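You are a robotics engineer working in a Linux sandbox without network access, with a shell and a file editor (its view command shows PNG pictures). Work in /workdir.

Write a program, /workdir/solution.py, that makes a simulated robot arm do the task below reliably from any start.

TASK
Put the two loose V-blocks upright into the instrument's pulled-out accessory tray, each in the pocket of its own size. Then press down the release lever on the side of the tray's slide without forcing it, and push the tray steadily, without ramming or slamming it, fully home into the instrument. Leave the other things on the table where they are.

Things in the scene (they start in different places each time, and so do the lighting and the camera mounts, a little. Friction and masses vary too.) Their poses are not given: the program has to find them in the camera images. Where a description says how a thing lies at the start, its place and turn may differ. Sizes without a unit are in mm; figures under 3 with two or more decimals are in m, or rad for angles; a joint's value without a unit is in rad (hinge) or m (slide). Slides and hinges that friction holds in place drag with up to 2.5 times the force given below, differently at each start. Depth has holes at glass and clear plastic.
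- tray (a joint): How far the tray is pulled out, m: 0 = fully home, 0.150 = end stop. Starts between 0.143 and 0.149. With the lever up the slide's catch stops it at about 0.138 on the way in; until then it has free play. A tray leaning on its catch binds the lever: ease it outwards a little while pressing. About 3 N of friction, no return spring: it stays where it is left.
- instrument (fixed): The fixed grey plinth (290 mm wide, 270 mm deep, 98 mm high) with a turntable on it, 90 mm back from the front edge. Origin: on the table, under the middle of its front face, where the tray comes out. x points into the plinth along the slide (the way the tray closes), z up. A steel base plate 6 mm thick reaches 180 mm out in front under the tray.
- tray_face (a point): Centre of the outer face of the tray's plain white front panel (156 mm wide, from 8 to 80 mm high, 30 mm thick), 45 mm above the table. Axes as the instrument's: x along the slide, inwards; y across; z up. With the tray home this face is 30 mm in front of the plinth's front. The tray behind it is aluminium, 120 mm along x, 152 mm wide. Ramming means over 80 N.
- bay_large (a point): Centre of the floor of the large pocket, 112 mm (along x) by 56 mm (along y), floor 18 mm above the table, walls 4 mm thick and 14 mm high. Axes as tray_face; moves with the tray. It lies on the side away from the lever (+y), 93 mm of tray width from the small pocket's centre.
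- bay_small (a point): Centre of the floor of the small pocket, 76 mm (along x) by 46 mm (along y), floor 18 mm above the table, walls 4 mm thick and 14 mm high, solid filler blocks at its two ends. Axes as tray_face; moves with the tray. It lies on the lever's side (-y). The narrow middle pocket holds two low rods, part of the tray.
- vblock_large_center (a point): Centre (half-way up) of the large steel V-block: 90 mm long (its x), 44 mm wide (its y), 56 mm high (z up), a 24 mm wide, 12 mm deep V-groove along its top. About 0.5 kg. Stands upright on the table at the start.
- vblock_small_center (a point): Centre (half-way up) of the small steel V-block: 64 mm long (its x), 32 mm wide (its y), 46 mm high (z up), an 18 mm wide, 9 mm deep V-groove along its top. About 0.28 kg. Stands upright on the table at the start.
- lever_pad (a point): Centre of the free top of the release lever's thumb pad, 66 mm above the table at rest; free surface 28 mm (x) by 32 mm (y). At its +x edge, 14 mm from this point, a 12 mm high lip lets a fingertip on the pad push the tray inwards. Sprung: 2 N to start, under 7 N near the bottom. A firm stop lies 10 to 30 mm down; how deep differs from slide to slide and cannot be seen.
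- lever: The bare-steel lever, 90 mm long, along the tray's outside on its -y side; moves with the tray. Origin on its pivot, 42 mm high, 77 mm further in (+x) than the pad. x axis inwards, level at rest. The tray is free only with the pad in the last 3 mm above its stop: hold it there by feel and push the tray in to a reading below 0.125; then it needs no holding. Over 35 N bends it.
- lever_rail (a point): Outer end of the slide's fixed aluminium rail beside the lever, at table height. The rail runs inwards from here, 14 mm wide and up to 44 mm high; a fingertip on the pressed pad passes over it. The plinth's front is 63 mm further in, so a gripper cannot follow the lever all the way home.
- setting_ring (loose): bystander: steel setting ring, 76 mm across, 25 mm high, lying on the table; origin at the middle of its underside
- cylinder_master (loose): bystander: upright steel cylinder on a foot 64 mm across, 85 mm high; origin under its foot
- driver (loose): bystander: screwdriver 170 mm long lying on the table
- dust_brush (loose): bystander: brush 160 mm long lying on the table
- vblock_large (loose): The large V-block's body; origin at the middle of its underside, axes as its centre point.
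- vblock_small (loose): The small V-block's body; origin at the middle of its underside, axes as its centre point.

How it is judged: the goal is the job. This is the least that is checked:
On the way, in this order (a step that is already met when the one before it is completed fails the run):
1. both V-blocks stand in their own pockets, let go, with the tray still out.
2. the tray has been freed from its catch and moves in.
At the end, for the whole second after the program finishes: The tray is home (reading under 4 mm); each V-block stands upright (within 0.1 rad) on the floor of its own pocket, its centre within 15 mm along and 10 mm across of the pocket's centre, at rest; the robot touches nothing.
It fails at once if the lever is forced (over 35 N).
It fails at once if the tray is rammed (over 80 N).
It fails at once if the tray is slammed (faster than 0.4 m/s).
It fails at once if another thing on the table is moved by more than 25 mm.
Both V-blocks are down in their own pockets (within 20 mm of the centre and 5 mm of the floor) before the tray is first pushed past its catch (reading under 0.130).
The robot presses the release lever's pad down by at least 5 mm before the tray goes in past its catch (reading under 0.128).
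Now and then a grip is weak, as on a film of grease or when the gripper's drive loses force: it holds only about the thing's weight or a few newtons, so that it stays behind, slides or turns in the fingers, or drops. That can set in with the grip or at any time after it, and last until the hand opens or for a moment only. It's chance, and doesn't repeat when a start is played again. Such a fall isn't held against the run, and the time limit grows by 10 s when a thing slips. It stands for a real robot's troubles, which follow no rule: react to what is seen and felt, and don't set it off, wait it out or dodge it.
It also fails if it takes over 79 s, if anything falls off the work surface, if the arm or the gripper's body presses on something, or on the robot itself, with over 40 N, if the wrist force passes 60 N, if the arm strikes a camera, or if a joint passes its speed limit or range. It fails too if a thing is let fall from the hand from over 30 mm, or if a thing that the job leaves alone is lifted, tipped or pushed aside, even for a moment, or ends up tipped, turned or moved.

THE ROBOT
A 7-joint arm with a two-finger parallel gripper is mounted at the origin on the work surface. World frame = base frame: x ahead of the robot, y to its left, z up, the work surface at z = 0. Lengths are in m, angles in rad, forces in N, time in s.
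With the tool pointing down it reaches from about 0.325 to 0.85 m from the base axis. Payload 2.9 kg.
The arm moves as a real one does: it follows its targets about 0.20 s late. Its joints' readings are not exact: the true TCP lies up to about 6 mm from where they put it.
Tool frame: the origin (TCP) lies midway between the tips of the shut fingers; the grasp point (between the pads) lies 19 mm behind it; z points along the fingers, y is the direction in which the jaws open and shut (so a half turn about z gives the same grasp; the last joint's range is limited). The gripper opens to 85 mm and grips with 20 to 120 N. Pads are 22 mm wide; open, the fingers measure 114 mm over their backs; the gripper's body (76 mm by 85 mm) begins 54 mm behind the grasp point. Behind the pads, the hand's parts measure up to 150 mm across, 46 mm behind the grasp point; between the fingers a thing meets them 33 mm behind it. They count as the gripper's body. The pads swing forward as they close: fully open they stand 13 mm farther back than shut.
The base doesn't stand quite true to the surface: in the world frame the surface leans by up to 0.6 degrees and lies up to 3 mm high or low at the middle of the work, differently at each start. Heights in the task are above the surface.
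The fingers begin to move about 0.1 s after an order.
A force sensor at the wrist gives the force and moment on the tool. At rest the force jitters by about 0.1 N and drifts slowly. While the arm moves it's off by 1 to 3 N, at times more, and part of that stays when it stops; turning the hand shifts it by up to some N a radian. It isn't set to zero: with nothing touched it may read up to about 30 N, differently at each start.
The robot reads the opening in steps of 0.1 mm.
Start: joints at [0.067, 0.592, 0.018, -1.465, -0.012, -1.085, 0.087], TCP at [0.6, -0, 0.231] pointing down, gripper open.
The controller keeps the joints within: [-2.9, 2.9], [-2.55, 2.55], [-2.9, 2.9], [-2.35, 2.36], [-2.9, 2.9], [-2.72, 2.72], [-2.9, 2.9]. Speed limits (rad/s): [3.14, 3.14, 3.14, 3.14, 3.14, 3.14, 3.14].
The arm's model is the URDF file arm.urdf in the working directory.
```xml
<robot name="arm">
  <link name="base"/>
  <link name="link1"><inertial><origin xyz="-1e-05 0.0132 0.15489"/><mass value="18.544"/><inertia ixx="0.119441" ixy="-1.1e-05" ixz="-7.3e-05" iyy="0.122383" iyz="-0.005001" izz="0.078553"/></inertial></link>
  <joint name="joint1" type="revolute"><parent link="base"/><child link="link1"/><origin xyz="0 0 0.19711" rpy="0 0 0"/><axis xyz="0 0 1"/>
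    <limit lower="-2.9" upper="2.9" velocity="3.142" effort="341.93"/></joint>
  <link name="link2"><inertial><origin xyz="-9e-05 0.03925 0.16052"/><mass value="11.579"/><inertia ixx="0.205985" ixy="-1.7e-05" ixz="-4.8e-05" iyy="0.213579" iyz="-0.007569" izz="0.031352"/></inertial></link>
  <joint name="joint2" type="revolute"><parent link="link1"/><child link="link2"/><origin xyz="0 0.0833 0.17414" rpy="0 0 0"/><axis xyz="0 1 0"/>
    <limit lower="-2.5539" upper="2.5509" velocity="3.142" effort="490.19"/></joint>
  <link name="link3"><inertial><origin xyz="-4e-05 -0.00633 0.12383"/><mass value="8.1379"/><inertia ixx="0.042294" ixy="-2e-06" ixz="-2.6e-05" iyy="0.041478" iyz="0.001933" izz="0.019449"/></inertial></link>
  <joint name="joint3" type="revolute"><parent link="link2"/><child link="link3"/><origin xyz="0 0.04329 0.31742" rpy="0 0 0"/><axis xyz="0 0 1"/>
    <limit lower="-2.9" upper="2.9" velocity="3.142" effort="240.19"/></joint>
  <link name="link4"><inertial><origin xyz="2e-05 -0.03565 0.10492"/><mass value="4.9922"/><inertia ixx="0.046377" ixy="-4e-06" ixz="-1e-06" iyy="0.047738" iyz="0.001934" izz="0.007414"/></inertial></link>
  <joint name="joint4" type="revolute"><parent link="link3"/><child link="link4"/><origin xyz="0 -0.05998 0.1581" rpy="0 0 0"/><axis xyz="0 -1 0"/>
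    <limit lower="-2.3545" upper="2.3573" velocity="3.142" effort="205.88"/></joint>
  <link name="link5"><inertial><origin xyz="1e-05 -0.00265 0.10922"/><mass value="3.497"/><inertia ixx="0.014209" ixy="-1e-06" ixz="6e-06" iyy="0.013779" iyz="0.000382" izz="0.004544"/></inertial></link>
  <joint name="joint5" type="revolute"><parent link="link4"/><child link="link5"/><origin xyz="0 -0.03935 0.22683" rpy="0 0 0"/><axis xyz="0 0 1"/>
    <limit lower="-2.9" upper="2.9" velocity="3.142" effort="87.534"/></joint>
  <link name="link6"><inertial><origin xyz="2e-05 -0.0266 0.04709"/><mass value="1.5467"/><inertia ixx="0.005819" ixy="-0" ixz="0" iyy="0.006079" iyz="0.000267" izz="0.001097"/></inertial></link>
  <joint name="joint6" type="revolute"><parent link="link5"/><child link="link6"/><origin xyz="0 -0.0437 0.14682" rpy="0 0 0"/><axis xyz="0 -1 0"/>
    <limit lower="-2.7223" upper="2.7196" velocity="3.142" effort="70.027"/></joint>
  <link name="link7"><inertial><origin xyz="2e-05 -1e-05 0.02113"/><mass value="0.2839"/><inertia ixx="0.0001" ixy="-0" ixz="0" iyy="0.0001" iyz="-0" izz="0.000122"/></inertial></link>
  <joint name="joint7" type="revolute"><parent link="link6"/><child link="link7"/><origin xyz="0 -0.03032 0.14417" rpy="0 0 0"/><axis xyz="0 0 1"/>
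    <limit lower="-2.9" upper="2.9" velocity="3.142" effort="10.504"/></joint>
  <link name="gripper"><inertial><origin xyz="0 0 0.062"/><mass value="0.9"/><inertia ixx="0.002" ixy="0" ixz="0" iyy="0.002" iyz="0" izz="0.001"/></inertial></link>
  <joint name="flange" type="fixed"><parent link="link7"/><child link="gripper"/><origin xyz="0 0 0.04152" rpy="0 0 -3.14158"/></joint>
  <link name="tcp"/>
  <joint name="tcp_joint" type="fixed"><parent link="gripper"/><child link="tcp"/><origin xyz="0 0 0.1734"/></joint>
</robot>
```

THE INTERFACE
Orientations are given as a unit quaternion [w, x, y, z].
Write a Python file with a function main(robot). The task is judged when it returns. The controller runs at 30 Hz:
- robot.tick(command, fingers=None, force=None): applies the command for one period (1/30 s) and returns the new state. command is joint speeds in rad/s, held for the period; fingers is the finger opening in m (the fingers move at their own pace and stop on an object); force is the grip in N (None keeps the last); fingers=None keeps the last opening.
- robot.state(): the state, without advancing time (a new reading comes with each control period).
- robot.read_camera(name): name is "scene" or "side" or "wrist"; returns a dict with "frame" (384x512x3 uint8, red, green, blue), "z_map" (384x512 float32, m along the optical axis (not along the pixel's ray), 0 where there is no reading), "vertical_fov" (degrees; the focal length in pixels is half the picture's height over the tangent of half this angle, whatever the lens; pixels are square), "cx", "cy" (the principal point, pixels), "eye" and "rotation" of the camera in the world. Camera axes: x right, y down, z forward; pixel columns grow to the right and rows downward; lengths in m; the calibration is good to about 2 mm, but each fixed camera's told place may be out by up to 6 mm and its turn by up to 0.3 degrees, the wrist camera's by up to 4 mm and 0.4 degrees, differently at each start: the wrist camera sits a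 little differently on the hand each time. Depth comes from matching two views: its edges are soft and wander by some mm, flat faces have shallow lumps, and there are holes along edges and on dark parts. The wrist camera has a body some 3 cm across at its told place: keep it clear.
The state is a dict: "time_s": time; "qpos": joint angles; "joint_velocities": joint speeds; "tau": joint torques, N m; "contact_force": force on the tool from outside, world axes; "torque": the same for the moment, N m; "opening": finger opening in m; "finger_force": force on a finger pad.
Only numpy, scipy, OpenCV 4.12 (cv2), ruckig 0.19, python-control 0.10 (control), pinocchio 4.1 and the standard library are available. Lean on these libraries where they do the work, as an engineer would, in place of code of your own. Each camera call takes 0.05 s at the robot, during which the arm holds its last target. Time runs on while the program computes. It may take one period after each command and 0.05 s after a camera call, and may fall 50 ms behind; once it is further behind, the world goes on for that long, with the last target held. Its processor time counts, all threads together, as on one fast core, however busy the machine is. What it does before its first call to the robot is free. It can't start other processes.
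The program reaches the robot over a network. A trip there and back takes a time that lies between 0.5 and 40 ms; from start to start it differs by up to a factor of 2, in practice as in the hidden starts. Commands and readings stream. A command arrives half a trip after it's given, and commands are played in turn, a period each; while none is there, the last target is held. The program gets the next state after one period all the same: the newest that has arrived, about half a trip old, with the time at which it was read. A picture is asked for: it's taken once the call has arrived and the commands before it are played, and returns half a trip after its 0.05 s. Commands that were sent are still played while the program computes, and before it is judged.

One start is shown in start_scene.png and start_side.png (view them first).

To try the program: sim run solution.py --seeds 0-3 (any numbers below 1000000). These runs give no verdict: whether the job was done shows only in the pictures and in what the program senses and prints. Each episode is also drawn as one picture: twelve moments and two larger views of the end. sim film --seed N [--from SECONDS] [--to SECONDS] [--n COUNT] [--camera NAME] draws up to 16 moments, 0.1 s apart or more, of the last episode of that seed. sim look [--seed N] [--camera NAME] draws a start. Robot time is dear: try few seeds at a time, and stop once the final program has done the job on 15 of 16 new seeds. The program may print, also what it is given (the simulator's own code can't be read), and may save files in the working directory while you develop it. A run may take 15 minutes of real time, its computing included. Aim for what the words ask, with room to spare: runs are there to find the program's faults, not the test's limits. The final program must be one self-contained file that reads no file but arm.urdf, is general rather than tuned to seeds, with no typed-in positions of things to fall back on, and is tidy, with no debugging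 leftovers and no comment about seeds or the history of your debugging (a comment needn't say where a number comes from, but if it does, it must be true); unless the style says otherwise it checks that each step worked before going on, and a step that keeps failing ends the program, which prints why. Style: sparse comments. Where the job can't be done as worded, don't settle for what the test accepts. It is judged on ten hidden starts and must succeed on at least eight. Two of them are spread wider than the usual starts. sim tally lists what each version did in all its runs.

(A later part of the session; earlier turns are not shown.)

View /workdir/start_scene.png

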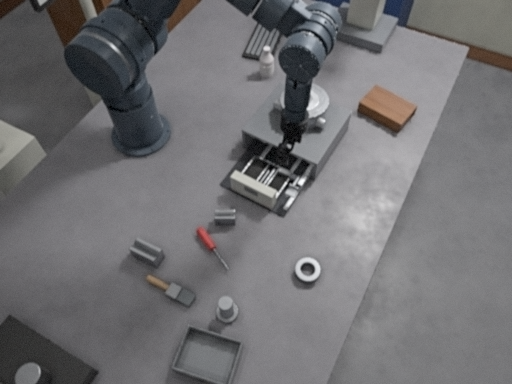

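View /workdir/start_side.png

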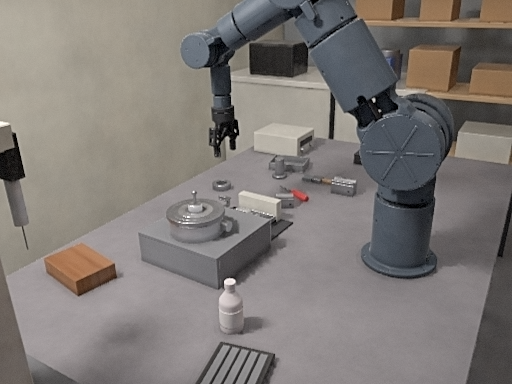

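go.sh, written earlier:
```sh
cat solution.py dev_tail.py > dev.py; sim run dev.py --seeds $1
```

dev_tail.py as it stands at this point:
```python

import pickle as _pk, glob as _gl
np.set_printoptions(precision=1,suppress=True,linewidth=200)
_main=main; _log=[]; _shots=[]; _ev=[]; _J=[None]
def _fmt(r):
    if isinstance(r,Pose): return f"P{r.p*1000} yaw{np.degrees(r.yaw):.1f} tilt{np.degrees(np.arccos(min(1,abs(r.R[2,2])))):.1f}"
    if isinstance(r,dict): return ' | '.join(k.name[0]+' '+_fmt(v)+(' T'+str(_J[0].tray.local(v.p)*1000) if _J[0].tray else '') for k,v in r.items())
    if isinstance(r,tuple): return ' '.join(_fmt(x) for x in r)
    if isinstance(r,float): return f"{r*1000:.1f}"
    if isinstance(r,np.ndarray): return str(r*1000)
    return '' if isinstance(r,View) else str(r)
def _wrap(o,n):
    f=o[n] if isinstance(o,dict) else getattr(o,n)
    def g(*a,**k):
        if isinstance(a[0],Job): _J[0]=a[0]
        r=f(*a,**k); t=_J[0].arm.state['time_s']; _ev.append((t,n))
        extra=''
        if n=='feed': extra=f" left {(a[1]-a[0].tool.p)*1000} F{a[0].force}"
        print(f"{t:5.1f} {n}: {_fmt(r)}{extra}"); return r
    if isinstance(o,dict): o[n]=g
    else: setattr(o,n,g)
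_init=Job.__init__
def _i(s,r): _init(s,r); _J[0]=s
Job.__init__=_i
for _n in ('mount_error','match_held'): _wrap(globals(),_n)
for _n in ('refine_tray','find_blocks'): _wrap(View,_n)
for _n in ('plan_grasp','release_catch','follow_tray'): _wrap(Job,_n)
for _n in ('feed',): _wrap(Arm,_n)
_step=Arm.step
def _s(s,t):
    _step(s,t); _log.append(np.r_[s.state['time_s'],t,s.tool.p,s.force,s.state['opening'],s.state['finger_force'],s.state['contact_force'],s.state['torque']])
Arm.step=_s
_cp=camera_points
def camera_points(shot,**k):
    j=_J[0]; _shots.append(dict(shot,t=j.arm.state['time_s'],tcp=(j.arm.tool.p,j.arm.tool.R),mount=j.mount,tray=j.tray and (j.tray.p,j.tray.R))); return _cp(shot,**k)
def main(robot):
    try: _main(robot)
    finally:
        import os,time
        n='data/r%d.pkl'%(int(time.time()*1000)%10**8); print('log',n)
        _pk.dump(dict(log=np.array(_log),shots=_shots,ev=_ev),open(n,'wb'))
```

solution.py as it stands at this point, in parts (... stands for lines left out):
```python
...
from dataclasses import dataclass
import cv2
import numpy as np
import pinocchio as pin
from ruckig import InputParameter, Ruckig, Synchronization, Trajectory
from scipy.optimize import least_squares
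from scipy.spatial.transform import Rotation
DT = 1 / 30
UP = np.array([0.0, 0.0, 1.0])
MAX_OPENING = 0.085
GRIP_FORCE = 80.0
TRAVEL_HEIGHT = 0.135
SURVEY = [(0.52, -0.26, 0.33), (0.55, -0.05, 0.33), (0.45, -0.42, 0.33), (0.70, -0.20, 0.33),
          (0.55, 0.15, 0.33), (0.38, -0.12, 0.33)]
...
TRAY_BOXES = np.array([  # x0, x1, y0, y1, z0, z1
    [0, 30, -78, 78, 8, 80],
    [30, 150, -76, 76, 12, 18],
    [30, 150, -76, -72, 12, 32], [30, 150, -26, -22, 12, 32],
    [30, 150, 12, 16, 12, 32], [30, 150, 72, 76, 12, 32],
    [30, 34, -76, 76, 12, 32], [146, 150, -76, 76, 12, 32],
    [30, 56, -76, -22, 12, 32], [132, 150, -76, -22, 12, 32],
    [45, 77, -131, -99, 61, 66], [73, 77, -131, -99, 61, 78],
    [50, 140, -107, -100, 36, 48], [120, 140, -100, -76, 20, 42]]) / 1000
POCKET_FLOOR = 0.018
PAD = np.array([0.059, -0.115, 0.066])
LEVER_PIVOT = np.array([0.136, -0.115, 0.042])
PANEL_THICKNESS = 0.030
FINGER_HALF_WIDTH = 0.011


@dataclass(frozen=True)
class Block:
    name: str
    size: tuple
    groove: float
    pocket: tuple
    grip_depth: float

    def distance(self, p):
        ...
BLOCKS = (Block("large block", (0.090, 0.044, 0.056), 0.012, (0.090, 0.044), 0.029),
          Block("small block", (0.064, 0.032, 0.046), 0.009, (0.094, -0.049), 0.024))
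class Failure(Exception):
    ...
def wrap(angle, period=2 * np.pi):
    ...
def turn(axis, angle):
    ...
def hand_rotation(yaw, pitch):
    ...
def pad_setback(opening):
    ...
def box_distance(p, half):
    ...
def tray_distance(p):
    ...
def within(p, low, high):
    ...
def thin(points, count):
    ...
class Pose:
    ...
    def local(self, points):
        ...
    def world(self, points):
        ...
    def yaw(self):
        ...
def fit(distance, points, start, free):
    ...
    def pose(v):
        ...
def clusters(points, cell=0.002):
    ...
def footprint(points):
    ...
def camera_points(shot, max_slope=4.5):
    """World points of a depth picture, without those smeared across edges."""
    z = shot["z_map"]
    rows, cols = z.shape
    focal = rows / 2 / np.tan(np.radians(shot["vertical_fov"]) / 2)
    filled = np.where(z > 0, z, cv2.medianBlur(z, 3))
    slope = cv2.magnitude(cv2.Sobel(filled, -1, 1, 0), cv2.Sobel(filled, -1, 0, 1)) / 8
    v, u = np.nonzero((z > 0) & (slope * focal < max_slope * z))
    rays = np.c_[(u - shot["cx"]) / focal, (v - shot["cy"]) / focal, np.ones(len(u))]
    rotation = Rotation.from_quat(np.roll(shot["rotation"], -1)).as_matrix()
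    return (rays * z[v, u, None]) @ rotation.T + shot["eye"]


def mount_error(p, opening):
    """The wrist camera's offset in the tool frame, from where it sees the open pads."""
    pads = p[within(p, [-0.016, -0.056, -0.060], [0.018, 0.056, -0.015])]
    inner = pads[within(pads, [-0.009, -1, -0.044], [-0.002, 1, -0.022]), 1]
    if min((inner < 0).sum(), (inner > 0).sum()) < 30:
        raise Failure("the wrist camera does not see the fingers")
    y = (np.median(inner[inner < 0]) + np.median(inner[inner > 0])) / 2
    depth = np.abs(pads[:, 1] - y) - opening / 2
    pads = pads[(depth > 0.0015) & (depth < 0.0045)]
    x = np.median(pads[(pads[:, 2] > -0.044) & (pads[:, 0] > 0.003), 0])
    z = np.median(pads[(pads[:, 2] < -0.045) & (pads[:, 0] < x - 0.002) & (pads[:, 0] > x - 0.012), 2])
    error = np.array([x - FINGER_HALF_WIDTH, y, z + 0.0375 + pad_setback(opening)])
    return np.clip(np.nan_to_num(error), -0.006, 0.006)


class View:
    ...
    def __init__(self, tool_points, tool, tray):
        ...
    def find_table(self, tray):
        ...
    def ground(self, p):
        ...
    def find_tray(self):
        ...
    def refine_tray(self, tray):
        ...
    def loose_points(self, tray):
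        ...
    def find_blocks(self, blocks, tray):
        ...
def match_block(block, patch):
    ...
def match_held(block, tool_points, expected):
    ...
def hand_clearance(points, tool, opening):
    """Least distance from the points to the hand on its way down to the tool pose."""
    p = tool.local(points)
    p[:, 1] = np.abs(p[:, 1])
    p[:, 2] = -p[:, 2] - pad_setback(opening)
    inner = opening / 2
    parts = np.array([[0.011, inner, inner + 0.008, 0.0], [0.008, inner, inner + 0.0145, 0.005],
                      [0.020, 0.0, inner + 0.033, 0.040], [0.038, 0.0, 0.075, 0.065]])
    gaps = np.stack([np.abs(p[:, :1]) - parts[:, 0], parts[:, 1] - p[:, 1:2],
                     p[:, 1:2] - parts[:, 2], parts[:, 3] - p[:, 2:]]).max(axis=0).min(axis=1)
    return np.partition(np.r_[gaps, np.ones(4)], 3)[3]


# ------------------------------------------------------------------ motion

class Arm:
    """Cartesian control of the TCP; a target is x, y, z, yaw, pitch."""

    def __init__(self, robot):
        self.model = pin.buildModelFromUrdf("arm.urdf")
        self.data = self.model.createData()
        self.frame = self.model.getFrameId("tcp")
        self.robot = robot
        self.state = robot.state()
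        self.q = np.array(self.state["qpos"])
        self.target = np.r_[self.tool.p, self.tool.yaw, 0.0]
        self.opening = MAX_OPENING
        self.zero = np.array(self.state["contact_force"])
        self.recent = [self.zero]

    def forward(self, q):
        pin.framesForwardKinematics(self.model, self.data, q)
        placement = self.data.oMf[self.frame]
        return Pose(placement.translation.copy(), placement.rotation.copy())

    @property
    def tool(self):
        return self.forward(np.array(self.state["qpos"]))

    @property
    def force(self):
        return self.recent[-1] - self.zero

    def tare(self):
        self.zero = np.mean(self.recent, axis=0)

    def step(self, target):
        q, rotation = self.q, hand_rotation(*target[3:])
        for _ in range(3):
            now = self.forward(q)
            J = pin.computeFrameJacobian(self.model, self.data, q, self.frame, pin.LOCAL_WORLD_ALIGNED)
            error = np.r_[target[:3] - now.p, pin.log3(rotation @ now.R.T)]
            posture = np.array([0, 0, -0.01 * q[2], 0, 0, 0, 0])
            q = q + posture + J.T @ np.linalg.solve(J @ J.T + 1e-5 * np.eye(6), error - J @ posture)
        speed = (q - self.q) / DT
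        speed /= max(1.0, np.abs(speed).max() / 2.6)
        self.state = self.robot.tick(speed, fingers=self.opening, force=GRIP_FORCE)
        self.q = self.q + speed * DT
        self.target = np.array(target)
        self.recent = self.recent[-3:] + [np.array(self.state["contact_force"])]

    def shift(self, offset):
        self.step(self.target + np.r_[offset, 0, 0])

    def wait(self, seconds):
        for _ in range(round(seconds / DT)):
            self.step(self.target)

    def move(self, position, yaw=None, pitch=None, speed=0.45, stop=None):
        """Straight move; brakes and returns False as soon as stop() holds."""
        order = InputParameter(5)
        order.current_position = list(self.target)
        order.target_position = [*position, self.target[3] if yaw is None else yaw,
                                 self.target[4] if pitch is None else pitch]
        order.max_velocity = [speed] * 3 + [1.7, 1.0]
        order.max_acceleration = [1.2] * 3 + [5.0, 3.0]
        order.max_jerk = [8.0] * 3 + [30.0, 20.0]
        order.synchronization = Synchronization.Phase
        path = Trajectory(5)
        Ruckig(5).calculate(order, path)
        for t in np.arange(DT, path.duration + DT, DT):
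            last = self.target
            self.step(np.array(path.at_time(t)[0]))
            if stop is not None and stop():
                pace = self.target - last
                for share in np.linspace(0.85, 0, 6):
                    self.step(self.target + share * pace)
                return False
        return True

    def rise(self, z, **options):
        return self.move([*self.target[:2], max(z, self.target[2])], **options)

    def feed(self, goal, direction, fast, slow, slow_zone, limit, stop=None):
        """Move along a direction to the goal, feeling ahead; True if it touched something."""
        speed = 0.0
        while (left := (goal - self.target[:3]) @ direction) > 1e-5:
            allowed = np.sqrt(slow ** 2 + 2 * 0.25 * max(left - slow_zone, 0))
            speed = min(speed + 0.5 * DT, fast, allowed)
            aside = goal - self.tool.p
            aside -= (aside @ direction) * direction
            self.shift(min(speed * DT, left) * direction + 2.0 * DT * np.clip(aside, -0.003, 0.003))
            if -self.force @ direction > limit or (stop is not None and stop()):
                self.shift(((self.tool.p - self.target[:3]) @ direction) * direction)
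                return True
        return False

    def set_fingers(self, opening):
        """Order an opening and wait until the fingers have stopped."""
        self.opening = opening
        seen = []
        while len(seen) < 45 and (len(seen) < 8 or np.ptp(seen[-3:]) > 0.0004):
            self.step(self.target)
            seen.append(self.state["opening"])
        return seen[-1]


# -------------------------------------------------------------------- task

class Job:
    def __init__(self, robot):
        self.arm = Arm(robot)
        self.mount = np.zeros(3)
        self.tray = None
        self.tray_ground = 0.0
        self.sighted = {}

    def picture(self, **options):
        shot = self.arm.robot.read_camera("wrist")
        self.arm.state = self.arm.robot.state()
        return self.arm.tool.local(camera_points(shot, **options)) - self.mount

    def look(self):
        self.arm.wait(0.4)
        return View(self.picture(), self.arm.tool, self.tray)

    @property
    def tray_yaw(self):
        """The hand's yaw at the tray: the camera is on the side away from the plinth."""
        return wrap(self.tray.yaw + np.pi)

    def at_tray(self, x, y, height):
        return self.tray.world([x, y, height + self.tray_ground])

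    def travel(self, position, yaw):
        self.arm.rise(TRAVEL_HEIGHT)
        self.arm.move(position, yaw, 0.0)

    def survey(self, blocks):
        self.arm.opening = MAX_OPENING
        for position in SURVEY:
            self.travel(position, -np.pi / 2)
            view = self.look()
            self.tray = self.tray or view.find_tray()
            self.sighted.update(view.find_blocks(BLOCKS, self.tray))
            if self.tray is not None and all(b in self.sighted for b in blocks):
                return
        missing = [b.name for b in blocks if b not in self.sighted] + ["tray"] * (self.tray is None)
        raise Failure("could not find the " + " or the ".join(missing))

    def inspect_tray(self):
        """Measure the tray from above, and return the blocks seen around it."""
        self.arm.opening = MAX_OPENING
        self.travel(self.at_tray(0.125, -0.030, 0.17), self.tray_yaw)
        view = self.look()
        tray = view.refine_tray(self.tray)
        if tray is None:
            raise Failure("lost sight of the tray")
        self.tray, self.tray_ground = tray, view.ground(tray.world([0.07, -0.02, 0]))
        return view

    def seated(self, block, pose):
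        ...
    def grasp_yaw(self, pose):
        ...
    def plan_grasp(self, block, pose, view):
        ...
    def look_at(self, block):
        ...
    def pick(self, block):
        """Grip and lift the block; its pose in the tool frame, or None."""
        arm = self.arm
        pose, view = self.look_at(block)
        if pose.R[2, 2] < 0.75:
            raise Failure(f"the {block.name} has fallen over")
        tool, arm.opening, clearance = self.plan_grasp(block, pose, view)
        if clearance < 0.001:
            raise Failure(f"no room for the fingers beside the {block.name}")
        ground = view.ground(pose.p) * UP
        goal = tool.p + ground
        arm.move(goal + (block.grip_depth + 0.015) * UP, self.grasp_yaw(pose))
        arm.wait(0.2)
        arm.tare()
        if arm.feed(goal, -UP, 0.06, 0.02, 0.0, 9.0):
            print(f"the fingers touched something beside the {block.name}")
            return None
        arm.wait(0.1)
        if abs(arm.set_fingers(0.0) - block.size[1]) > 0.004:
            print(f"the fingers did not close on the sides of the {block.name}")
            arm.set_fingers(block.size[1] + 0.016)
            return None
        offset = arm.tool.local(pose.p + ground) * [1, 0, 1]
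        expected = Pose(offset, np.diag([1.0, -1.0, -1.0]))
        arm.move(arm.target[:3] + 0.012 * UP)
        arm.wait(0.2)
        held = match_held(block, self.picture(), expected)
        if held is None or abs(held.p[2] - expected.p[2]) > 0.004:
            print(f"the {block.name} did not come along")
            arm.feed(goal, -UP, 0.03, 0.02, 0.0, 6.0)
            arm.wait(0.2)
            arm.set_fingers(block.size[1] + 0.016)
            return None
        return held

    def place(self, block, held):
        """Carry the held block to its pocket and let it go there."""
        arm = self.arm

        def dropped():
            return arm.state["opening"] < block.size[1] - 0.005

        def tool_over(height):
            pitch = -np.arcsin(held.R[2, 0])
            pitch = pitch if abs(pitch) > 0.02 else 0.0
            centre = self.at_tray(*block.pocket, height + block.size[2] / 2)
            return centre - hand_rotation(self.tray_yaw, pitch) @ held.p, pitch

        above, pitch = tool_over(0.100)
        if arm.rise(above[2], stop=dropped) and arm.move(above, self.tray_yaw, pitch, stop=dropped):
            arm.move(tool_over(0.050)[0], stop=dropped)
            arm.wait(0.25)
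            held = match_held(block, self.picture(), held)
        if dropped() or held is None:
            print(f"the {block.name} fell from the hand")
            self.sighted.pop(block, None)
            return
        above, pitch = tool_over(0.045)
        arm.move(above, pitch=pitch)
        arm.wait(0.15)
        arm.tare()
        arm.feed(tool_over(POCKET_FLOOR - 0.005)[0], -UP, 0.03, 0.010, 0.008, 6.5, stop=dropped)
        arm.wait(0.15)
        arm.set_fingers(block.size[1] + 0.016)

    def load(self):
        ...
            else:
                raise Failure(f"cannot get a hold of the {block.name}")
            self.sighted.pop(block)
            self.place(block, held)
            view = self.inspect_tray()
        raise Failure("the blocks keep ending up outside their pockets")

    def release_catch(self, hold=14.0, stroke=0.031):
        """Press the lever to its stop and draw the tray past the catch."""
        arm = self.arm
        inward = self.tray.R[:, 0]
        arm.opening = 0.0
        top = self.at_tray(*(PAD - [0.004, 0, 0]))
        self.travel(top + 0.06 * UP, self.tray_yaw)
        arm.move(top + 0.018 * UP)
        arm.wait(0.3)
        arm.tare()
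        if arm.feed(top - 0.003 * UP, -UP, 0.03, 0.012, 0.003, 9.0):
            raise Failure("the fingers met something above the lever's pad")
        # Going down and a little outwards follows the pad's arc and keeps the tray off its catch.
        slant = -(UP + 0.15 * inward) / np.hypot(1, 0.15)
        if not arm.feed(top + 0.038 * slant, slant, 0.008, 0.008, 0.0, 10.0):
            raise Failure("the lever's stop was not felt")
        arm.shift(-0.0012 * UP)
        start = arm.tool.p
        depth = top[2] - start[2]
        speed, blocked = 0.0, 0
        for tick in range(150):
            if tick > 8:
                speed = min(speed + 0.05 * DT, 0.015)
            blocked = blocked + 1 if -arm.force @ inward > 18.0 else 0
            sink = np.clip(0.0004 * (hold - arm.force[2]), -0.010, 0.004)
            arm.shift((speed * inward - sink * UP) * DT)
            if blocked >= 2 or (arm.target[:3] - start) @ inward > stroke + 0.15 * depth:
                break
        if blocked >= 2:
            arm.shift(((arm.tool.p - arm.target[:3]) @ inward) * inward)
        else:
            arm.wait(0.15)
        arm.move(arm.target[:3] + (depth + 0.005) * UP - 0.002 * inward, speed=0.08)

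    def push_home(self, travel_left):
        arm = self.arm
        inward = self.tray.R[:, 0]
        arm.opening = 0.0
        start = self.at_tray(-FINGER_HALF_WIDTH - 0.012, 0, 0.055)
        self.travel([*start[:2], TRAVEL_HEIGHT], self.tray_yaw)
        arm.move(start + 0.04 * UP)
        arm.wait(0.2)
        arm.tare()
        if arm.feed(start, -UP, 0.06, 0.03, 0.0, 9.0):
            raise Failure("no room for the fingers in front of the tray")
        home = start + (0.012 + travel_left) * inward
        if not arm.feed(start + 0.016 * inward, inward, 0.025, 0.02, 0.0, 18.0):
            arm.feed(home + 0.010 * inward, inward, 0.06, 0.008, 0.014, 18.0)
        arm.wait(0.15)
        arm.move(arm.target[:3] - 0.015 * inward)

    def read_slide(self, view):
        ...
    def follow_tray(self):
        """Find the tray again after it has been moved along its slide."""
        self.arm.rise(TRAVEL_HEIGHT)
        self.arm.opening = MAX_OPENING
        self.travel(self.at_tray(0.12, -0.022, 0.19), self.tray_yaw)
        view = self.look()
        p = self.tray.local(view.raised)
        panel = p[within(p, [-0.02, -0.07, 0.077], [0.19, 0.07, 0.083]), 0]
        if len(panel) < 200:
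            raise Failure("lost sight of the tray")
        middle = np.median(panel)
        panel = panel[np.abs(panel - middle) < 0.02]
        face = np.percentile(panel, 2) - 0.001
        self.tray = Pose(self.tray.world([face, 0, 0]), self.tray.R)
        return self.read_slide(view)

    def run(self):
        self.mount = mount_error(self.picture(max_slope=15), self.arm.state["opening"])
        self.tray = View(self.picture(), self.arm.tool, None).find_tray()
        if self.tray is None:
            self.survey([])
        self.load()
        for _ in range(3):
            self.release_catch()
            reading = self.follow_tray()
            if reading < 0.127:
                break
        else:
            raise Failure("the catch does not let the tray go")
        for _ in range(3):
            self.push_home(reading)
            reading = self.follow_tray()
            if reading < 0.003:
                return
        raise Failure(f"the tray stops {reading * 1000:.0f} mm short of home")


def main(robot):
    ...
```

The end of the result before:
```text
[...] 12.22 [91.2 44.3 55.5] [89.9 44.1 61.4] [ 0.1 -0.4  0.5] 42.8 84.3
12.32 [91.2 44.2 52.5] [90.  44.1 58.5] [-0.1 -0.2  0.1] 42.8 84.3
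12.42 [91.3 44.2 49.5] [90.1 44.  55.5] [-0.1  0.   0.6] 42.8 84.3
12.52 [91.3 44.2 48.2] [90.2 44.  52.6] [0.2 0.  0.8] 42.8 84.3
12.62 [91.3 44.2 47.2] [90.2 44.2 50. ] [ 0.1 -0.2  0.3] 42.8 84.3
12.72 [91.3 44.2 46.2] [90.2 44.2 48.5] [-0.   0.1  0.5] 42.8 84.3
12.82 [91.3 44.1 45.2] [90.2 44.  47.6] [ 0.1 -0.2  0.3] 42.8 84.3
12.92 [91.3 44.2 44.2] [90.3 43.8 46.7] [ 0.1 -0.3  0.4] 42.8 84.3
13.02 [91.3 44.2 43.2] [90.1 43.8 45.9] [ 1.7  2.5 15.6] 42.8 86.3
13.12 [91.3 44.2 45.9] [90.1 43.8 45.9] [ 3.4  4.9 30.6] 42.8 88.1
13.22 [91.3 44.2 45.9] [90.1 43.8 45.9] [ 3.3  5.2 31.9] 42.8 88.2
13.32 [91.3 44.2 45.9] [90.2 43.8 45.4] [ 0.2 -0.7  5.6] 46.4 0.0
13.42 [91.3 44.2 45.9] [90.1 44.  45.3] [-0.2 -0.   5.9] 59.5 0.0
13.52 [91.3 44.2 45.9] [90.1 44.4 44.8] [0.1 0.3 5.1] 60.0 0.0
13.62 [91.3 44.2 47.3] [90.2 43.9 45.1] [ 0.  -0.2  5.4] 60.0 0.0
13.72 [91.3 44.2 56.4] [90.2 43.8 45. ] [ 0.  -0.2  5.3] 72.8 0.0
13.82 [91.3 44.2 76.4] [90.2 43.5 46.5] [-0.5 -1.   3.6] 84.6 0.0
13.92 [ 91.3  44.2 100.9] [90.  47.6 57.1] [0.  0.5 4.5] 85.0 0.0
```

```bash
cd /workdir; python3 - <<'E'
s=open('solution.py').read()
def rep(a,b,n=1):
    global s
    assert s.count(a)>=1,a
    s=s.replace(a,b)
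def between(a,b,new):
    global s
    i=s.index(a); j=s.index(b,i); s=s[:i]+new+s[j:]
rep('"""World points of a depth picture, without those smeared across edges."""','"""A depth picture\'s points in the camera frame, without those smeared across edges."""')
between('    rotation = Rotation.from_quat','def mount_error','''    return rays * z[v, u, None]


def camera_pose(shot):
    return Pose(np.array(shot["eye"]), Rotation.from_quat(np.roll(shot["rotation"], -1)).as_matrix())


''')
between('    def feed(self','    def set_fingers','''    def feed(self, goal, direction, fast, slow, slow_zone, limit, stop=None, rubbing=False):
        """Move along a direction to the goal, feeling ahead; True if it touched something.

        In free air it is steered onto the line; while rubbing it yields to side forces.
        """
        speed = 0.0
        while (left := (goal - self.target[:3]) @ direction) > 1e-5:
            allowed = np.sqrt(slow ** 2 + 2 * 0.25 * max(left - slow_zone, 0))
            speed = min(speed + 0.5 * DT, fast, allowed)
            aside = 0.0002 * self.force if rubbing else 2.0 * np.clip(goal - self.tool.p, -0.003, 0.003)
            aside -= (aside @ direction) * direction
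            self.shift(min(speed * DT, left) * direction + aside * DT)
            if -self.force @ direction > limit or (stop is not None and stop()):
                self.shift(((self.tool.p - self.target[:3]) @ direction) * direction)
                return True
        return False

    def drag(self, direction, distance, hold, limit):
        """Move level while bearing down with a steady force; False if the way is blocked."""
        start, speed = self.target[:3], -0.010
        while (self.target[:3] - start) @ direction < distance:
            speed = min(speed + 0.06 * DT, 0.016)
            sink = np.clip(0.0004 * (hold - self.force[2]), -0.010, 0.004)
            self.shift((max(speed, 0) * direction - sink * UP) * DT)
            if -self.force @ direction > limit:
                self.shift(((self.tool.p - self.target[:3]) @ direction) * direction)
                return False
        self.wait(0.2)
        return True

''')
between('        self.mount = np.zeros(3)','    @property\n    def tray_yaw','''        self.tray = None
        self.tray_ground = 0.0
        self.sighted = {}
        shot = robot.read_camera("wrist")
        told, tool = camera_pose(shot), self.arm.tool
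        self.mount = Pose(tool.local(told.p), tool.R.T @ told.R)
        self.mount_error = mount_error(self.mount.world(camera_points(shot, 15)), self.arm.state["opening"])

    def picture(self):
        """What the wrist camera sees, in the tool frame, and where the tool was."""
        shot = self.arm.robot.read_camera("wrist")
        told = camera_pose(shot)
        rotation = told.R @ self.mount.R.T
        tool = Pose(told.p - rotation @ self.mount.p, rotation)
        return self.mount.world(camera_points(shot)) - self.mount_error, tool

    def look_from(self, position, yaw):
        self.arm.rise(TRAVEL_HEIGHT)
        self.arm.opening = MAX_OPENING
        self.arm.move(position, yaw, 0.0)
        self.arm.wait(0.35)
        return View(*self.picture(), self.tray)

''')
rep('''        self.arm.opening = MAX_OPENING
        for position in SURVEY:
            self.travel(position, -np.pi / 2)
            view = self.look()
''','''        for position in SURVEY:
            view = self.look_from(position, -np.pi / 2)
''')
rep('''        """Measure the tray from above, and return the blocks seen around it."""
        self.arm.opening = MAX_OPENING
        self.travel(self.at_tray(0.125, -0.030, 0.17), self.tray_yaw)
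        view = self.look()
''','''        view = self.look_from(self.at_tray(0.125, -0.030, 0.17), self.tray_yaw)
''')
rep('''            self.arm.opening = MAX_OPENING
            self.travel([*pose.p[:2], max(TRAVEL_HEIGHT, pose.p[2] + 0.09)], self.grasp_yaw(pose))
            view = self.look()
''','''            view = self.look_from([*pose.p[:2], max(TRAVEL_HEIGHT, pose.p[2] + 0.09)], self.grasp_yaw(pose))
''')
rep('''        self.arm.rise(TRAVEL_HEIGHT)
        self.arm.opening = MAX_OPENING
        self.travel(self.at_tray(0.12, -0.022, 0.19), self.tray_yaw)
        view = self.look()
''','''        view = self.look_from([*self.arm.target[:2], 0.19], self.tray_yaw) if False else None
''')
rep('''        view = self.look_from([*self.arm.target[:2], 0.19], self.tray_yaw) if False else None
''','''        view = self.look_from(self.at_tray(0.12, -0.022, 0.19), self.tray_yaw)
''')
rep('match_held(block, self.picture(), ','match_held(block, self.picture()[0], ')
rep('''        self.mount = mount_error(self.picture(max_slope=15), self.arm.state["opening"])
        self.tray = View(self.picture(), self.arm.tool, None).find_tray()''','''        self.tray = View(*self.picture(), None).find_tray()''')
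rep('''        arm.feed(tool_over(POCKET_FLOOR - 0.005)[0], -UP, 0.03, 0.010, 0.008, 6.5, stop=dropped)
        arm.wait(0.15)
''','''        if arm.feed(tool_over(POCKET_FLOOR - 0.005)[0], -UP, 0.03, 0.007, 0.007, 4.5, stop=dropped):
            arm.shift(0.0008 * UP)
''')
between('    def release_catch','    def push_home','''    def release_catch(self, reading):
        """Press the lever to its stop and draw the tray past the catch."""
        arm = self.arm
        inward = self.tray.R[:, 0]
        arm.opening = 0.0
        top = self.at_tray(*(PAD - [0.004, 0, 0]))
        self.travel(top + 0.06 * UP, self.tray_yaw)
        arm.move(top + 0.018 * UP)
        arm.wait(0.3)
        arm.tare()
        if arm.feed(top, -UP, 0.03, 0.010, 0.002, 9.0):
            raise Failure("the fingers met something above the lever's pad")
        # Going down and a little outwards follows the pad's arc and keeps the tray off its catch.
        slant = -(UP + 0.2 * inward) / np.hypot(1, 0.2)
        end = top + (reading - RELEASED_READING) * inward
        for _ in range(3):
            bottom = arm.target[:3] + (arm.target[2] - top[2] + 0.039) * slant
            if not arm.feed(bottom, slant, 0.008, 0.008, 0.0, 10.0, rubbing=True):
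                break
            arm.shift(-0.0012 * UP)
            at_stop = top[2] - arm.tool.p[2] > 0.007
            if at_stop and arm.drag(inward, (end - arm.target[:3]) @ inward, LEVER_HOLD, 19.0):
                break
            print("the lever binds: easing the tray outwards")
            arm.drag(-inward, 0.005, LEVER_HOLD, 12.0)
        arm.move(np.r_[arm.tool.p[:2], top[2] + 0.005] - 0.002 * inward, speed=0.08)

''')
rep('''        if not arm.feed(start + 0.016 * inward, inward, 0.025, 0.02, 0.0, 18.0):
            arm.feed(home + 0.010 * inward, inward, 0.06, 0.008, 0.014, 18.0)
''','''        if not arm.feed(start + 0.018 * inward, inward, 0.025, 0.025, 0.0, 18.0, rubbing=True):
            arm.feed(home + 0.012 * inward, inward, 0.05, 0.010, 0.016, 16.0, rubbing=True)
''')
rep('''        for _ in range(3):
            self.release_catch()
''','''        reading = START_READING
        for _ in range(3):
            self.release_catch(reading)
''')
rep('reading < 0.127','reading < 0.124')
rep('FINGER_HALF_WIDTH = 0.011\n','FINGER_HALF_WIDTH = 0.011\nLEVER_HOLD = 14.0\nSTART_READING = 0.146\nRELEASED_READING = 0.114\n')
rep('LEVER_PIVOT = np.array([0.136, -0.115, 0.042])\n','')
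open('solution.py','w').write(s)
d=open('dev_tail.py').read()
d=d.replace("def _i(s,r): _init(s,r); _J[0]=s","def _i(s,r): _J[0]=s; _init(s,r)").replace("('feed',)","('feed','drag')")
d=d.replace("mount=j.mount,","mount=(j.mount.p,j.mount.R),err=getattr(j,'mount_error',None),").replace("def camera_points(shot,**k)","def camera_points(shot,*a,**k)").replace("_cp(shot,**k)","_cp(shot,*a,**k)")
open('dev_tail.py','w').write(d)
E
sh go.sh 2-9 > out.txt; grep -v -E "refine_tray|mount_error|feed: False" out.txt
```

```text
seed 2: ran (48.75 s, 0.28 s of it while the program computed)
  peaks (forces smoothed over 0.04 s; joint_speed as a share of its limit): {'wrist_N': 22.11, 'joint_speed': 0.71}
  printed:
      2.0 find_blocks: 
      3.7 find_blocks: s P[ 412.4 -211.3   22.8] yaw165.7 tilt0.1 T[-188.4  132.8   22.8] | l P[ 589.7 -228.3   27.9] yaw37.2 tilt0.8 T[-175.7  -44.9   27.9]
      5.2 find_blocks: l P[ 589.5 -226.7   27.9] yaw38.1 tilt0.4 T[-174.1  -44.4   27.9]
      5.2 plan_grasp: P[ 589.5 -226.7   24.4] yaw-141.9 tilt0.0 62.3 40.6
      7.9 match_held: P[-0.8  0.  -3.5] yaw0.0 tilt0.7
     10.7 match_held: P[-0.9  0.  -3.5] yaw0.0 tilt0.4
     12.8 feed: True left [ 0.  -0.1 -3.8] F[-1.6  1.1  7.8]
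     14.9 find_blocks: l P[545.   47.2  45.7] yaw80.2 tilt0.2 T[88.7 44.8 45.7]
     16.8 find_blocks: s P[ 413.4 -211.1   23. ] yaw165.6 tilt0.8 T[-188.   131.5   23. ]
     16.8 plan_grasp: P[ 413.4 -211.1   20.8] yaw-14.4 tilt0.0 50.6 16.7
     19.5 match_held: P[ 2.3  0.  -0.9] yaw0.0 tilt0.3
     22.6 match_held: P[ 2.3  0.  -0.8] yaw0.0 tilt0.3
     24.5 feed: True left [-0.   0.1 -5. ] F[-1.7  0.2  6.9]
     26.5 find_blocks: l P[545.5  50.3  45.8] yaw80.4 tilt0.2 T[91.7 45.  45.8] | s P[638.4  36.7  40.8] yaw80.4 tilt0.5 T[ 94.  -48.9  40.8]
     33.2 feed: True left [-0.8 -2.  -9. ] F[-1.8 -1.  12.3]
     36.1 drag: True
     36.7 release_catch: None
     38.4 follow_tray: 115.6
     45.2 feed: True left [ 3.  10.2 -0.4] F[ -2.  -16.8  -0.1]
     47.4 follow_tray: 0.2
    done: both blocks are in their pockets and the tray is home
    log data/r24770701.pkl
seed 3: ran (47.02 s, 0.24 s of it while the program computed)
  peaks (forces smoothed over 0.04 s; joint_speed as a share of its limit): {'wrist_N': 21.53, 'joint_speed': 0.57}
  printed:
      1.9 find_blocks: 
      3.5 find_blocks: s P[ 452.1 -239.8   23. ] yaw61.2 tilt0.8 T[-153.   153.2   23. ] | l P[ 531.2 -172.6   28. ] yaw169.8 tilt0.2 T[-88.1  72.2  28. ]
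      5.3 find_blocks: l P[ 532.4 -171.9   28. ] yaw169.4 tilt0.2 T[-87.5  71.   28. ]
      5.3 plan_grasp: P[ 532.4 -171.9   24.5] yaw-10.6 tilt0.0 62.1 14.4
      8.0 match_held: P[ 2.1  0.  -2.4] yaw0.0 tilt0.7
     11.0 match_held: P[ 2.   0.  -2.5] yaw0.0 tilt1.0
     13.0 feed: True left [ 0.3  0.3 -4.6] F[-1.9 -0.   8.5]
     15.2 find_blocks: l P[553.7   4.6  46.1] yaw91.7 tilt0.2 T[88.4 44.4 46.1]
     16.8 find_blocks: s P[ 450.8 -240.3   23. ] yaw61.1 tilt0.4 T[-153.3  154.9   23. ]
     16.8 plan_grasp: P[ 450.8 -240.3   20.8] yaw-118.9 tilt0.0 50.2 29.6
     19.5 match_held: P[-0.6  0.  -0.8] yaw0.0 tilt0.8
     22.2 match_held: P[-0.8  0.  -0.9] yaw0.0 tilt0.7
     24.2 feed: True left [-1.6 -0.2 -5.4] F[-2.4  1.9  8.9]
     26.2 find_blocks: l P[553.6   5.2  46. ] yaw91.4 tilt0.2 T[88.8 44.1 46. ] | s P[649.1  14.2  40.9] yaw93.0 tilt0.9 T[ 95.2 -51.6  40.9]
     31.7 feed: True left [ -0.1  -1.7 -17.4] F[ 0.3  3.2 10.8]
     34.4 drag: True
     35.0 release_catch: None
     36.6 follow_tray: 115.9
     43.5 feed: True left [ 1.3 11.1  3.4] F[  3.1 -17.4   2.1]
     45.7 follow_tray: 0.4
    done: both blocks are in their pockets and the tray is home
    log data/r24765494.pkl
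seed 4: ran (48.69 s, 0.18 s of it while the program computed)
  peaks (forces smoothed over 0.04 s; joint_speed as a share of its limit): {'wrist_N': 17.32, 'joint_speed': 0.67}
  printed:
      2.0 find_blocks: 
      3.6 find_blocks: l P[ 464.9 -286.5   28.1] yaw166.4 tilt0.6 T[-230.2   38.1   28.1] | s P[ 640.1 -150.6   23.2] yaw11.4 tilt0.5 T[ -66.9 -111.8   23.2]
      5.3 find_blocks: l P[ 465.8 -286.7   28.1] yaw165.8 tilt0.3 T[-230.2   37.2   28.1]
      5.3 plan_grasp: P[ 465.8 -286.7   24.6] yaw-14.2 tilt0.0 62.3 1000.0
      8.0 match_held: P[0.9 0.  2.9] yaw0.0 tilt0.6
     11.1 match_held: P[0.5 0.  2.8] yaw0.0 tilt0.5
     15.6 find_blocks: l P[513.5  31.6  46.2] yaw80.5 tilt0.1 T[91.7 43.6 46.2]
     17.7 find_blocks: s P[ 638.4 -150.3   23.1] yaw12.3 tilt0.4 T[ -66.7 -110.    23.1]
     17.7 plan_grasp: P[ 638.4 -150.3   21. ] yaw12.3 tilt0.0 50.2 8.3
     20.3 match_held: P[-0.9  0.   5.1] yaw0.0 tilt0.6
     23.6 match_held: P[-1.   0.   4.9] yaw0.0 tilt0.6
     27.9 find_blocks: l P[513.7  32.   46.2] yaw80.4 tilt0.3 T[91.5 43.7 46.2] | s P[606.   19.2  41. ] yaw81.3 tilt0.7 T[ 94.9 -49.3  41. ]
     33.5 feed: True left [ -3.5  -1.2 -23.5] F[-2.1  4.1 11.8]
     36.1 drag: True
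     36.6 release_catch: None
     38.3 follow_tray: 123.4
     45.1 feed: True left [ 3.1 10.4 -4.7] F[ -1.6 -17.1  -1. ]
     47.3 follow_tray: 0.1
    done: both blocks are in their pockets and the tray is home
    log data/r24767979.pkl
seed 5: ran (47.63 s, 0.12 s of it while the program computed)
  peaks (forces smoothed over 0.04 s; joint_speed as a share of its limit): {'wrist_N': 21.25, 'joint_speed': 0.54}
  printed:
      1.9 find_blocks: 
      3.6 find_blocks: l P[ 516.  -346.1   27.7] yaw139.9 tilt0.8 T[-292.8  -53.9   27.7] | s P[ 648.8 -235.6   22.8] yaw11.8 tilt0.2 T[-170.3 -175.7   22.8]
      5.1 find_blocks: l P[ 516.5 -345.1   27.9] yaw140.0 tilt0.3 T[-291.8  -54.2   27.9]
      5.1 plan_grasp: P[ 516.5 -345.1   24.4] yaw-40.0 tilt0.0 62.3 51.7
      7.8 match_held: P[-1.4  0.  -2.2] yaw0.0 tilt0.2
     10.9 match_held: P[-1.5  0.  -2.3] yaw0.0 tilt0.2
     12.9 feed: True left [-0.2  0.1 -4.4] F[-1.5 -0.1  8.4]
     15.0 find_blocks: l P[455.   45.5  45.8] yaw84.2 tilt0.5 T[91.6 43.3 45.8]
     16.7 find_blocks: s P[ 648.3 -233.7   22.9] yaw11.0 tilt0.2 T[-168.6 -175.    22.9]
     16.7 plan_grasp: P[ 648.3 -233.7   20.8] yaw-169.0 tilt0.0 50.0 47.3
     19.4 match_held: P[-0.4  0.  -0.6] yaw0.0 tilt0.3
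     22.3 match_held: P[-0.7  0.  -0.7] yaw0.0 tilt0.3
     24.4 feed: True left [-2.  -0.3 -4.4] F[ 1.2  1.4 10.5]
     26.4 find_blocks: l P[454.9  45.   45.8] yaw84.0 tilt0.4 T[90.9 43.1 45.8] | s P[548.5  40.4  40.9] yaw84.5 tilt0.3 T[ 95.2 -50.5  40.9]
     32.4 feed: True left [ -1.4  -0.6 -13.2] F[-2.4  3.1 10.8]
     35.2 drag: True
     35.8 release_catch: None
     37.5 follow_tray: 110.4
     44.1 feed: True left [ 3.2 10.  -0.1] F[  0.6 -17.6  -1.8]
     46.3 follow_tray: -0.4
    done: both blocks are in their pockets and the tray is home
    log data/r24768493.pkl
seed 6: ran (45.38 s, 0.17 s of it while the program computed)
  peaks (forces smoothed over 0.04 s; joint_speed as a share of its limit): {'wrist_N': 38.93, 'joint_speed': 0.5}
  printed:
      1.9 find_blocks: 
      3.6 find_blocks: l P[ 353.9 -245.8   28. ] yaw16.5 tilt0.4 T[-194.1  121.2   28. ] | s P[ 557.3 -134.    23. ] yaw95.6 tilt0.8 T[-71.8 -76.1  23. ]
      5.2 find_blocks: l P[ 354.1 -246.3   27.9] yaw17.5 tilt0.2 T[-194.6  121.    27.9]
      5.2 plan_grasp: P[ 354.1 -246.3   24.4] yaw-162.5 tilt0.0 62.1 32.2
      8.0 match_held: P[ 0.1  0.  -2.3] yaw0.0 tilt0.1
     10.8 match_held: P[-0.1  0.  -2.3] yaw0.0 tilt0.1
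     12.4 feed: True left [-0.9 -0.  -8.8] F[-4.8  1.7 19.5]
     14.5 find_blocks: l P[447.4  35.6  46. ] yaw86.7 tilt0.3 T[91.9 42.5 46. ]
     15.9 find_blocks: s P[ 557.6 -133.    23.1] yaw94.9 tilt0.4 T[-70.2 -76.9  23.1]
     15.9 plan_grasp: P[ 557.6 -133.    20.9] yaw-85.1 tilt0.0 50.1 19.0
     18.6 match_held: P[ 0.5  0.  -1.1] yaw0.0 tilt0.1
     21.1 match_held: P[ 0.4  0.  -1.2] yaw0.0 tilt0.0
     23.1 feed: True left [-0.3  0.8 -4.8] F[-1.4  1.   8.4]
     25.1 find_blocks: l P[447.5  35.9  46. ] yaw87.2 tilt0.1 T[92.2 42.2 46. ] | s P[540.1  32.9  41. ] yaw87.7 tilt0.3 T[ 94.5 -50.4  41. ]
     30.2 feed: True left [ -0.3  -2.4 -20.4] F[-2.3 -3.8 13.5]
     33.0 drag: True
     33.5 release_catch: None
     35.1 follow_tray: 117.5
     41.8 feed: True left [ 2.4 10.8  0.4] F[  1.  -18.   -1.9]
     44.0 follow_tray: 0.5
    done: both blocks are in their pockets and the tray is home
    log data/r24821524.pkl
seed 7: ran (57.11 s, 0.25 s of it while the program computed)
  peaks (forces smoothed over 0.04 s; joint_speed as a share of its limit): {'wrist_N': 26.39, 'joint_speed': 0.5}
  printed:
      1.9 find_blocks: 
      3.6 find_blocks: l P[ 364.2 -230.5   28. ] yaw84.7 tilt0.2 T[-182.7  135.    28. ] | s P[ 475.7 -132.1   23.2] yaw22.6 tilt0.5 T[-71.9  35.8  23.2]
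      5.0 find_blocks: l P[ 364.8 -231.7   28.2] yaw84.4 tilt0.1 T[-183.8  134.2   28.2]
      5.0 plan_grasp: P[ 364.8 -231.7   24.7] yaw-95.6 tilt0.0 62.1 15.5
      7.8 match_held: P[0.6 0.  1.6] yaw0.0 tilt0.7
     10.6 match_held: P[0.2 0.  1.6] yaw0.0 tilt0.7
     15.0 find_blocks: l P[486.2  31.4  46.2] yaw83.3 tilt0.1 T[92.9 44.5 46.2]
     16.6 find_blocks: s P[ 478.8 -131.6   23.1] yaw23.3 tilt0.6 T[-69.9  34.4  23.1]
     16.6 plan_grasp: P[ 478.8 -131.6   21. ] yaw-156.7 tilt0.0 50.4 7.0
     19.3 match_held: P[0.3 0.  3.6] yaw0.0 tilt0.6
     22.1 match_held: P[0.1 0.  3.6] yaw0.0 tilt0.6
     26.4 find_blocks: l P[486.2  30.8  46.2] yaw83.3 tilt0.0 T[91.4 44.8 46.2] | s P[575.5  22.3  41.1] yaw84.1 tilt0.2 T[ 93.5 -44.9  41.1]
     34.5 release_catch: None
     36.2 follow_tray: 144.8
     44.3 release_catch: None
     46.0 follow_tray: 143.3
     54.1 release_catch: None
     55.8 follow_tray: 143.3
    stopped: the catch does not let the tray go
    log data/r24834737.pkl
seed 8: ran (48.84 s, 0.23 s of it while the program computed)
  peaks (forces smoothed over 0.04 s; joint_speed as a share of its limit): {'wrist_N': 19.8, 'joint_speed': 0.66}
  printed:
      1.8 find_blocks: 
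      3.6 find_blocks: l P[ 472.5 -238.6   28.1] yaw100.6 tilt0.5 T[-187.3  154.8   28.1] | s P[ 579.3 -177.6   23.1] yaw167.3 tilt1.1 T[-137.3   42.4   23.1]
      5.0 find_blocks: l P[ 473.5 -239.2   28.2] yaw101.5 tilt0.1 T[-188.   153.9   28.2]
      5.0 plan_grasp: P[ 473.5 -239.2   24.7] yaw-78.5 tilt0.0 62.1 23.7
      7.8 match_held: P[-0.1  0.   3.9] yaw0.0 tilt0.3
     10.6 match_held: P[-0.2  0.   3.9] yaw0.0 tilt0.0
     15.0 find_blocks: l P[553.9  49.1  46.3] yaw95.4 tilt0.7 T[90.4 45.2 46.3]
     16.8 find_blocks: s P[ 577.7 -177.1   23.3] yaw167.1 tilt0.2 T[-137.    44.2   23.3]
     16.8 plan_grasp: P[ 577.7 -177.1   21.2] yaw-12.9 tilt0.0 50.1 72.9
     19.4 match_held: P[-1.8  0.   6. ] yaw0.0 tilt0.2
     22.4 match_held: P[-2.1  0.   8.5] yaw0.0 tilt0.1
     26.6 find_blocks: l P[553.6  49.7  46.3] yaw95.6 tilt0.4 T[91.6 46.  46.3] | s P[647.4  62.2  41.3] yaw95.3 tilt0.4 T[ 94.4 -48.5  41.3]
     33.6 feed: True left [ -7.2   0.5 -15.4] F[-2.9  3.3 10.9]
     36.2 drag: True
     36.9 release_catch: None
     38.7 follow_tray: 116.8
     45.3 feed: True left [-1.8 11.  -4.1] F[  2.1 -17.   -6.8]
     47.5 follow_tray: 0.3
    done: both blocks are in their pockets and the tray is home
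    log data/r24829729.pkl
seed 9: ran (46.73 s, 0.19 s of it while the program computed)
  peaks (forces smoothed over 0.04 s; joint_speed as a share of its limit): {'wrist_N': 19.95, 'joint_speed': 0.56}
  printed:
      1.8 find_blocks: 
      3.7 find_blocks: s P[ 353.1 -340.3   22.8] yaw116.2 tilt0.6 T[-337.8  198.6   22.8] | l P[ 505.  -107.    27.6] yaw118.1 tilt0.8 T[-122.3   22.5   27.6]
      5.1 find_blocks: l P[ 505.4 -104.    27.7] yaw117.3 tilt0.4 T[-119.4   21.8   27.7]
      5.1 plan_grasp: P[ 505.4 -104.    24.2] yaw-62.7 tilt0.0 62.4 1000.0
      7.9 match_held: P[-0.7  0.  -1.7] yaw0.0 tilt0.7
     10.5 match_held: P[-0.6  0.  -1.8] yaw0.0 tilt0.6
     12.7 feed: True left [-0.1  0.1 -3.4] F[-2.3  0.7  8.8]
     14.8 find_blocks: l P[461.1 103.1  45.6] yaw96.2 tilt0.3 T[91.3 43.2 45.6]
     16.8 find_blocks: s P[ 353.1 -340.4   22.9] yaw115.7 tilt0.5 T[-338.   198.3   22.9]
     16.8 plan_grasp: P[ 353.1 -340.4   20.8] yaw-64.3 tilt0.0 50.4 73.2
     19.5 match_held: P[ 0.7  0.  -0.2] yaw0.0 tilt0.6
     22.7 match_held: P[ 0.6  0.  -0.2] yaw0.0 tilt0.6
     24.9 feed: True left [ 0.  -0.2 -3.3] F[-1.9 -0.   9.1]
     26.9 find_blocks: l P[461.  102.7  45.5] yaw96.4 tilt0.1 T[91.3 43.1 45.5] | s P[553.1 115.9  40.8] yaw96.3 tilt0.8 T[ 94.2 -49.9  40.8]
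     31.7 feed: True left [  0.2  -2.9 -22.9] F[-2.5 -3.1 13.2]
     34.3 drag: True
     34.8 release_catch: None
     36.5 follow_tray: 112.7
     43.2 feed: True left [0.8 9.9 0.7] F[  4.  -17.4  -3. ]
     45.4 follow_tray: 0.4
    done: both blocks are in their pockets and the tray is home
    log data/r24828015.pkl
seed 2 drawn, picture: /workdir/pics/film_15_2.png
seed 3 drawn, picture: /workdir/pics/film_15_3.png
seed 4 drawn, picture: /workdir/pics/film_15_4.png
seed 5 drawn, picture: /workdir/pics/film_15_5.png
seed 6 drawn, picture: /workdir/pics/film_15_6.png
seed 7 drawn, picture: /workdir/pics/film_15_7.png
seed 8 drawn, picture: /workdir/pics/film_15_8.png
seed 9 drawn, picture: /workdir/pics/film_15_9.png
8 run
```

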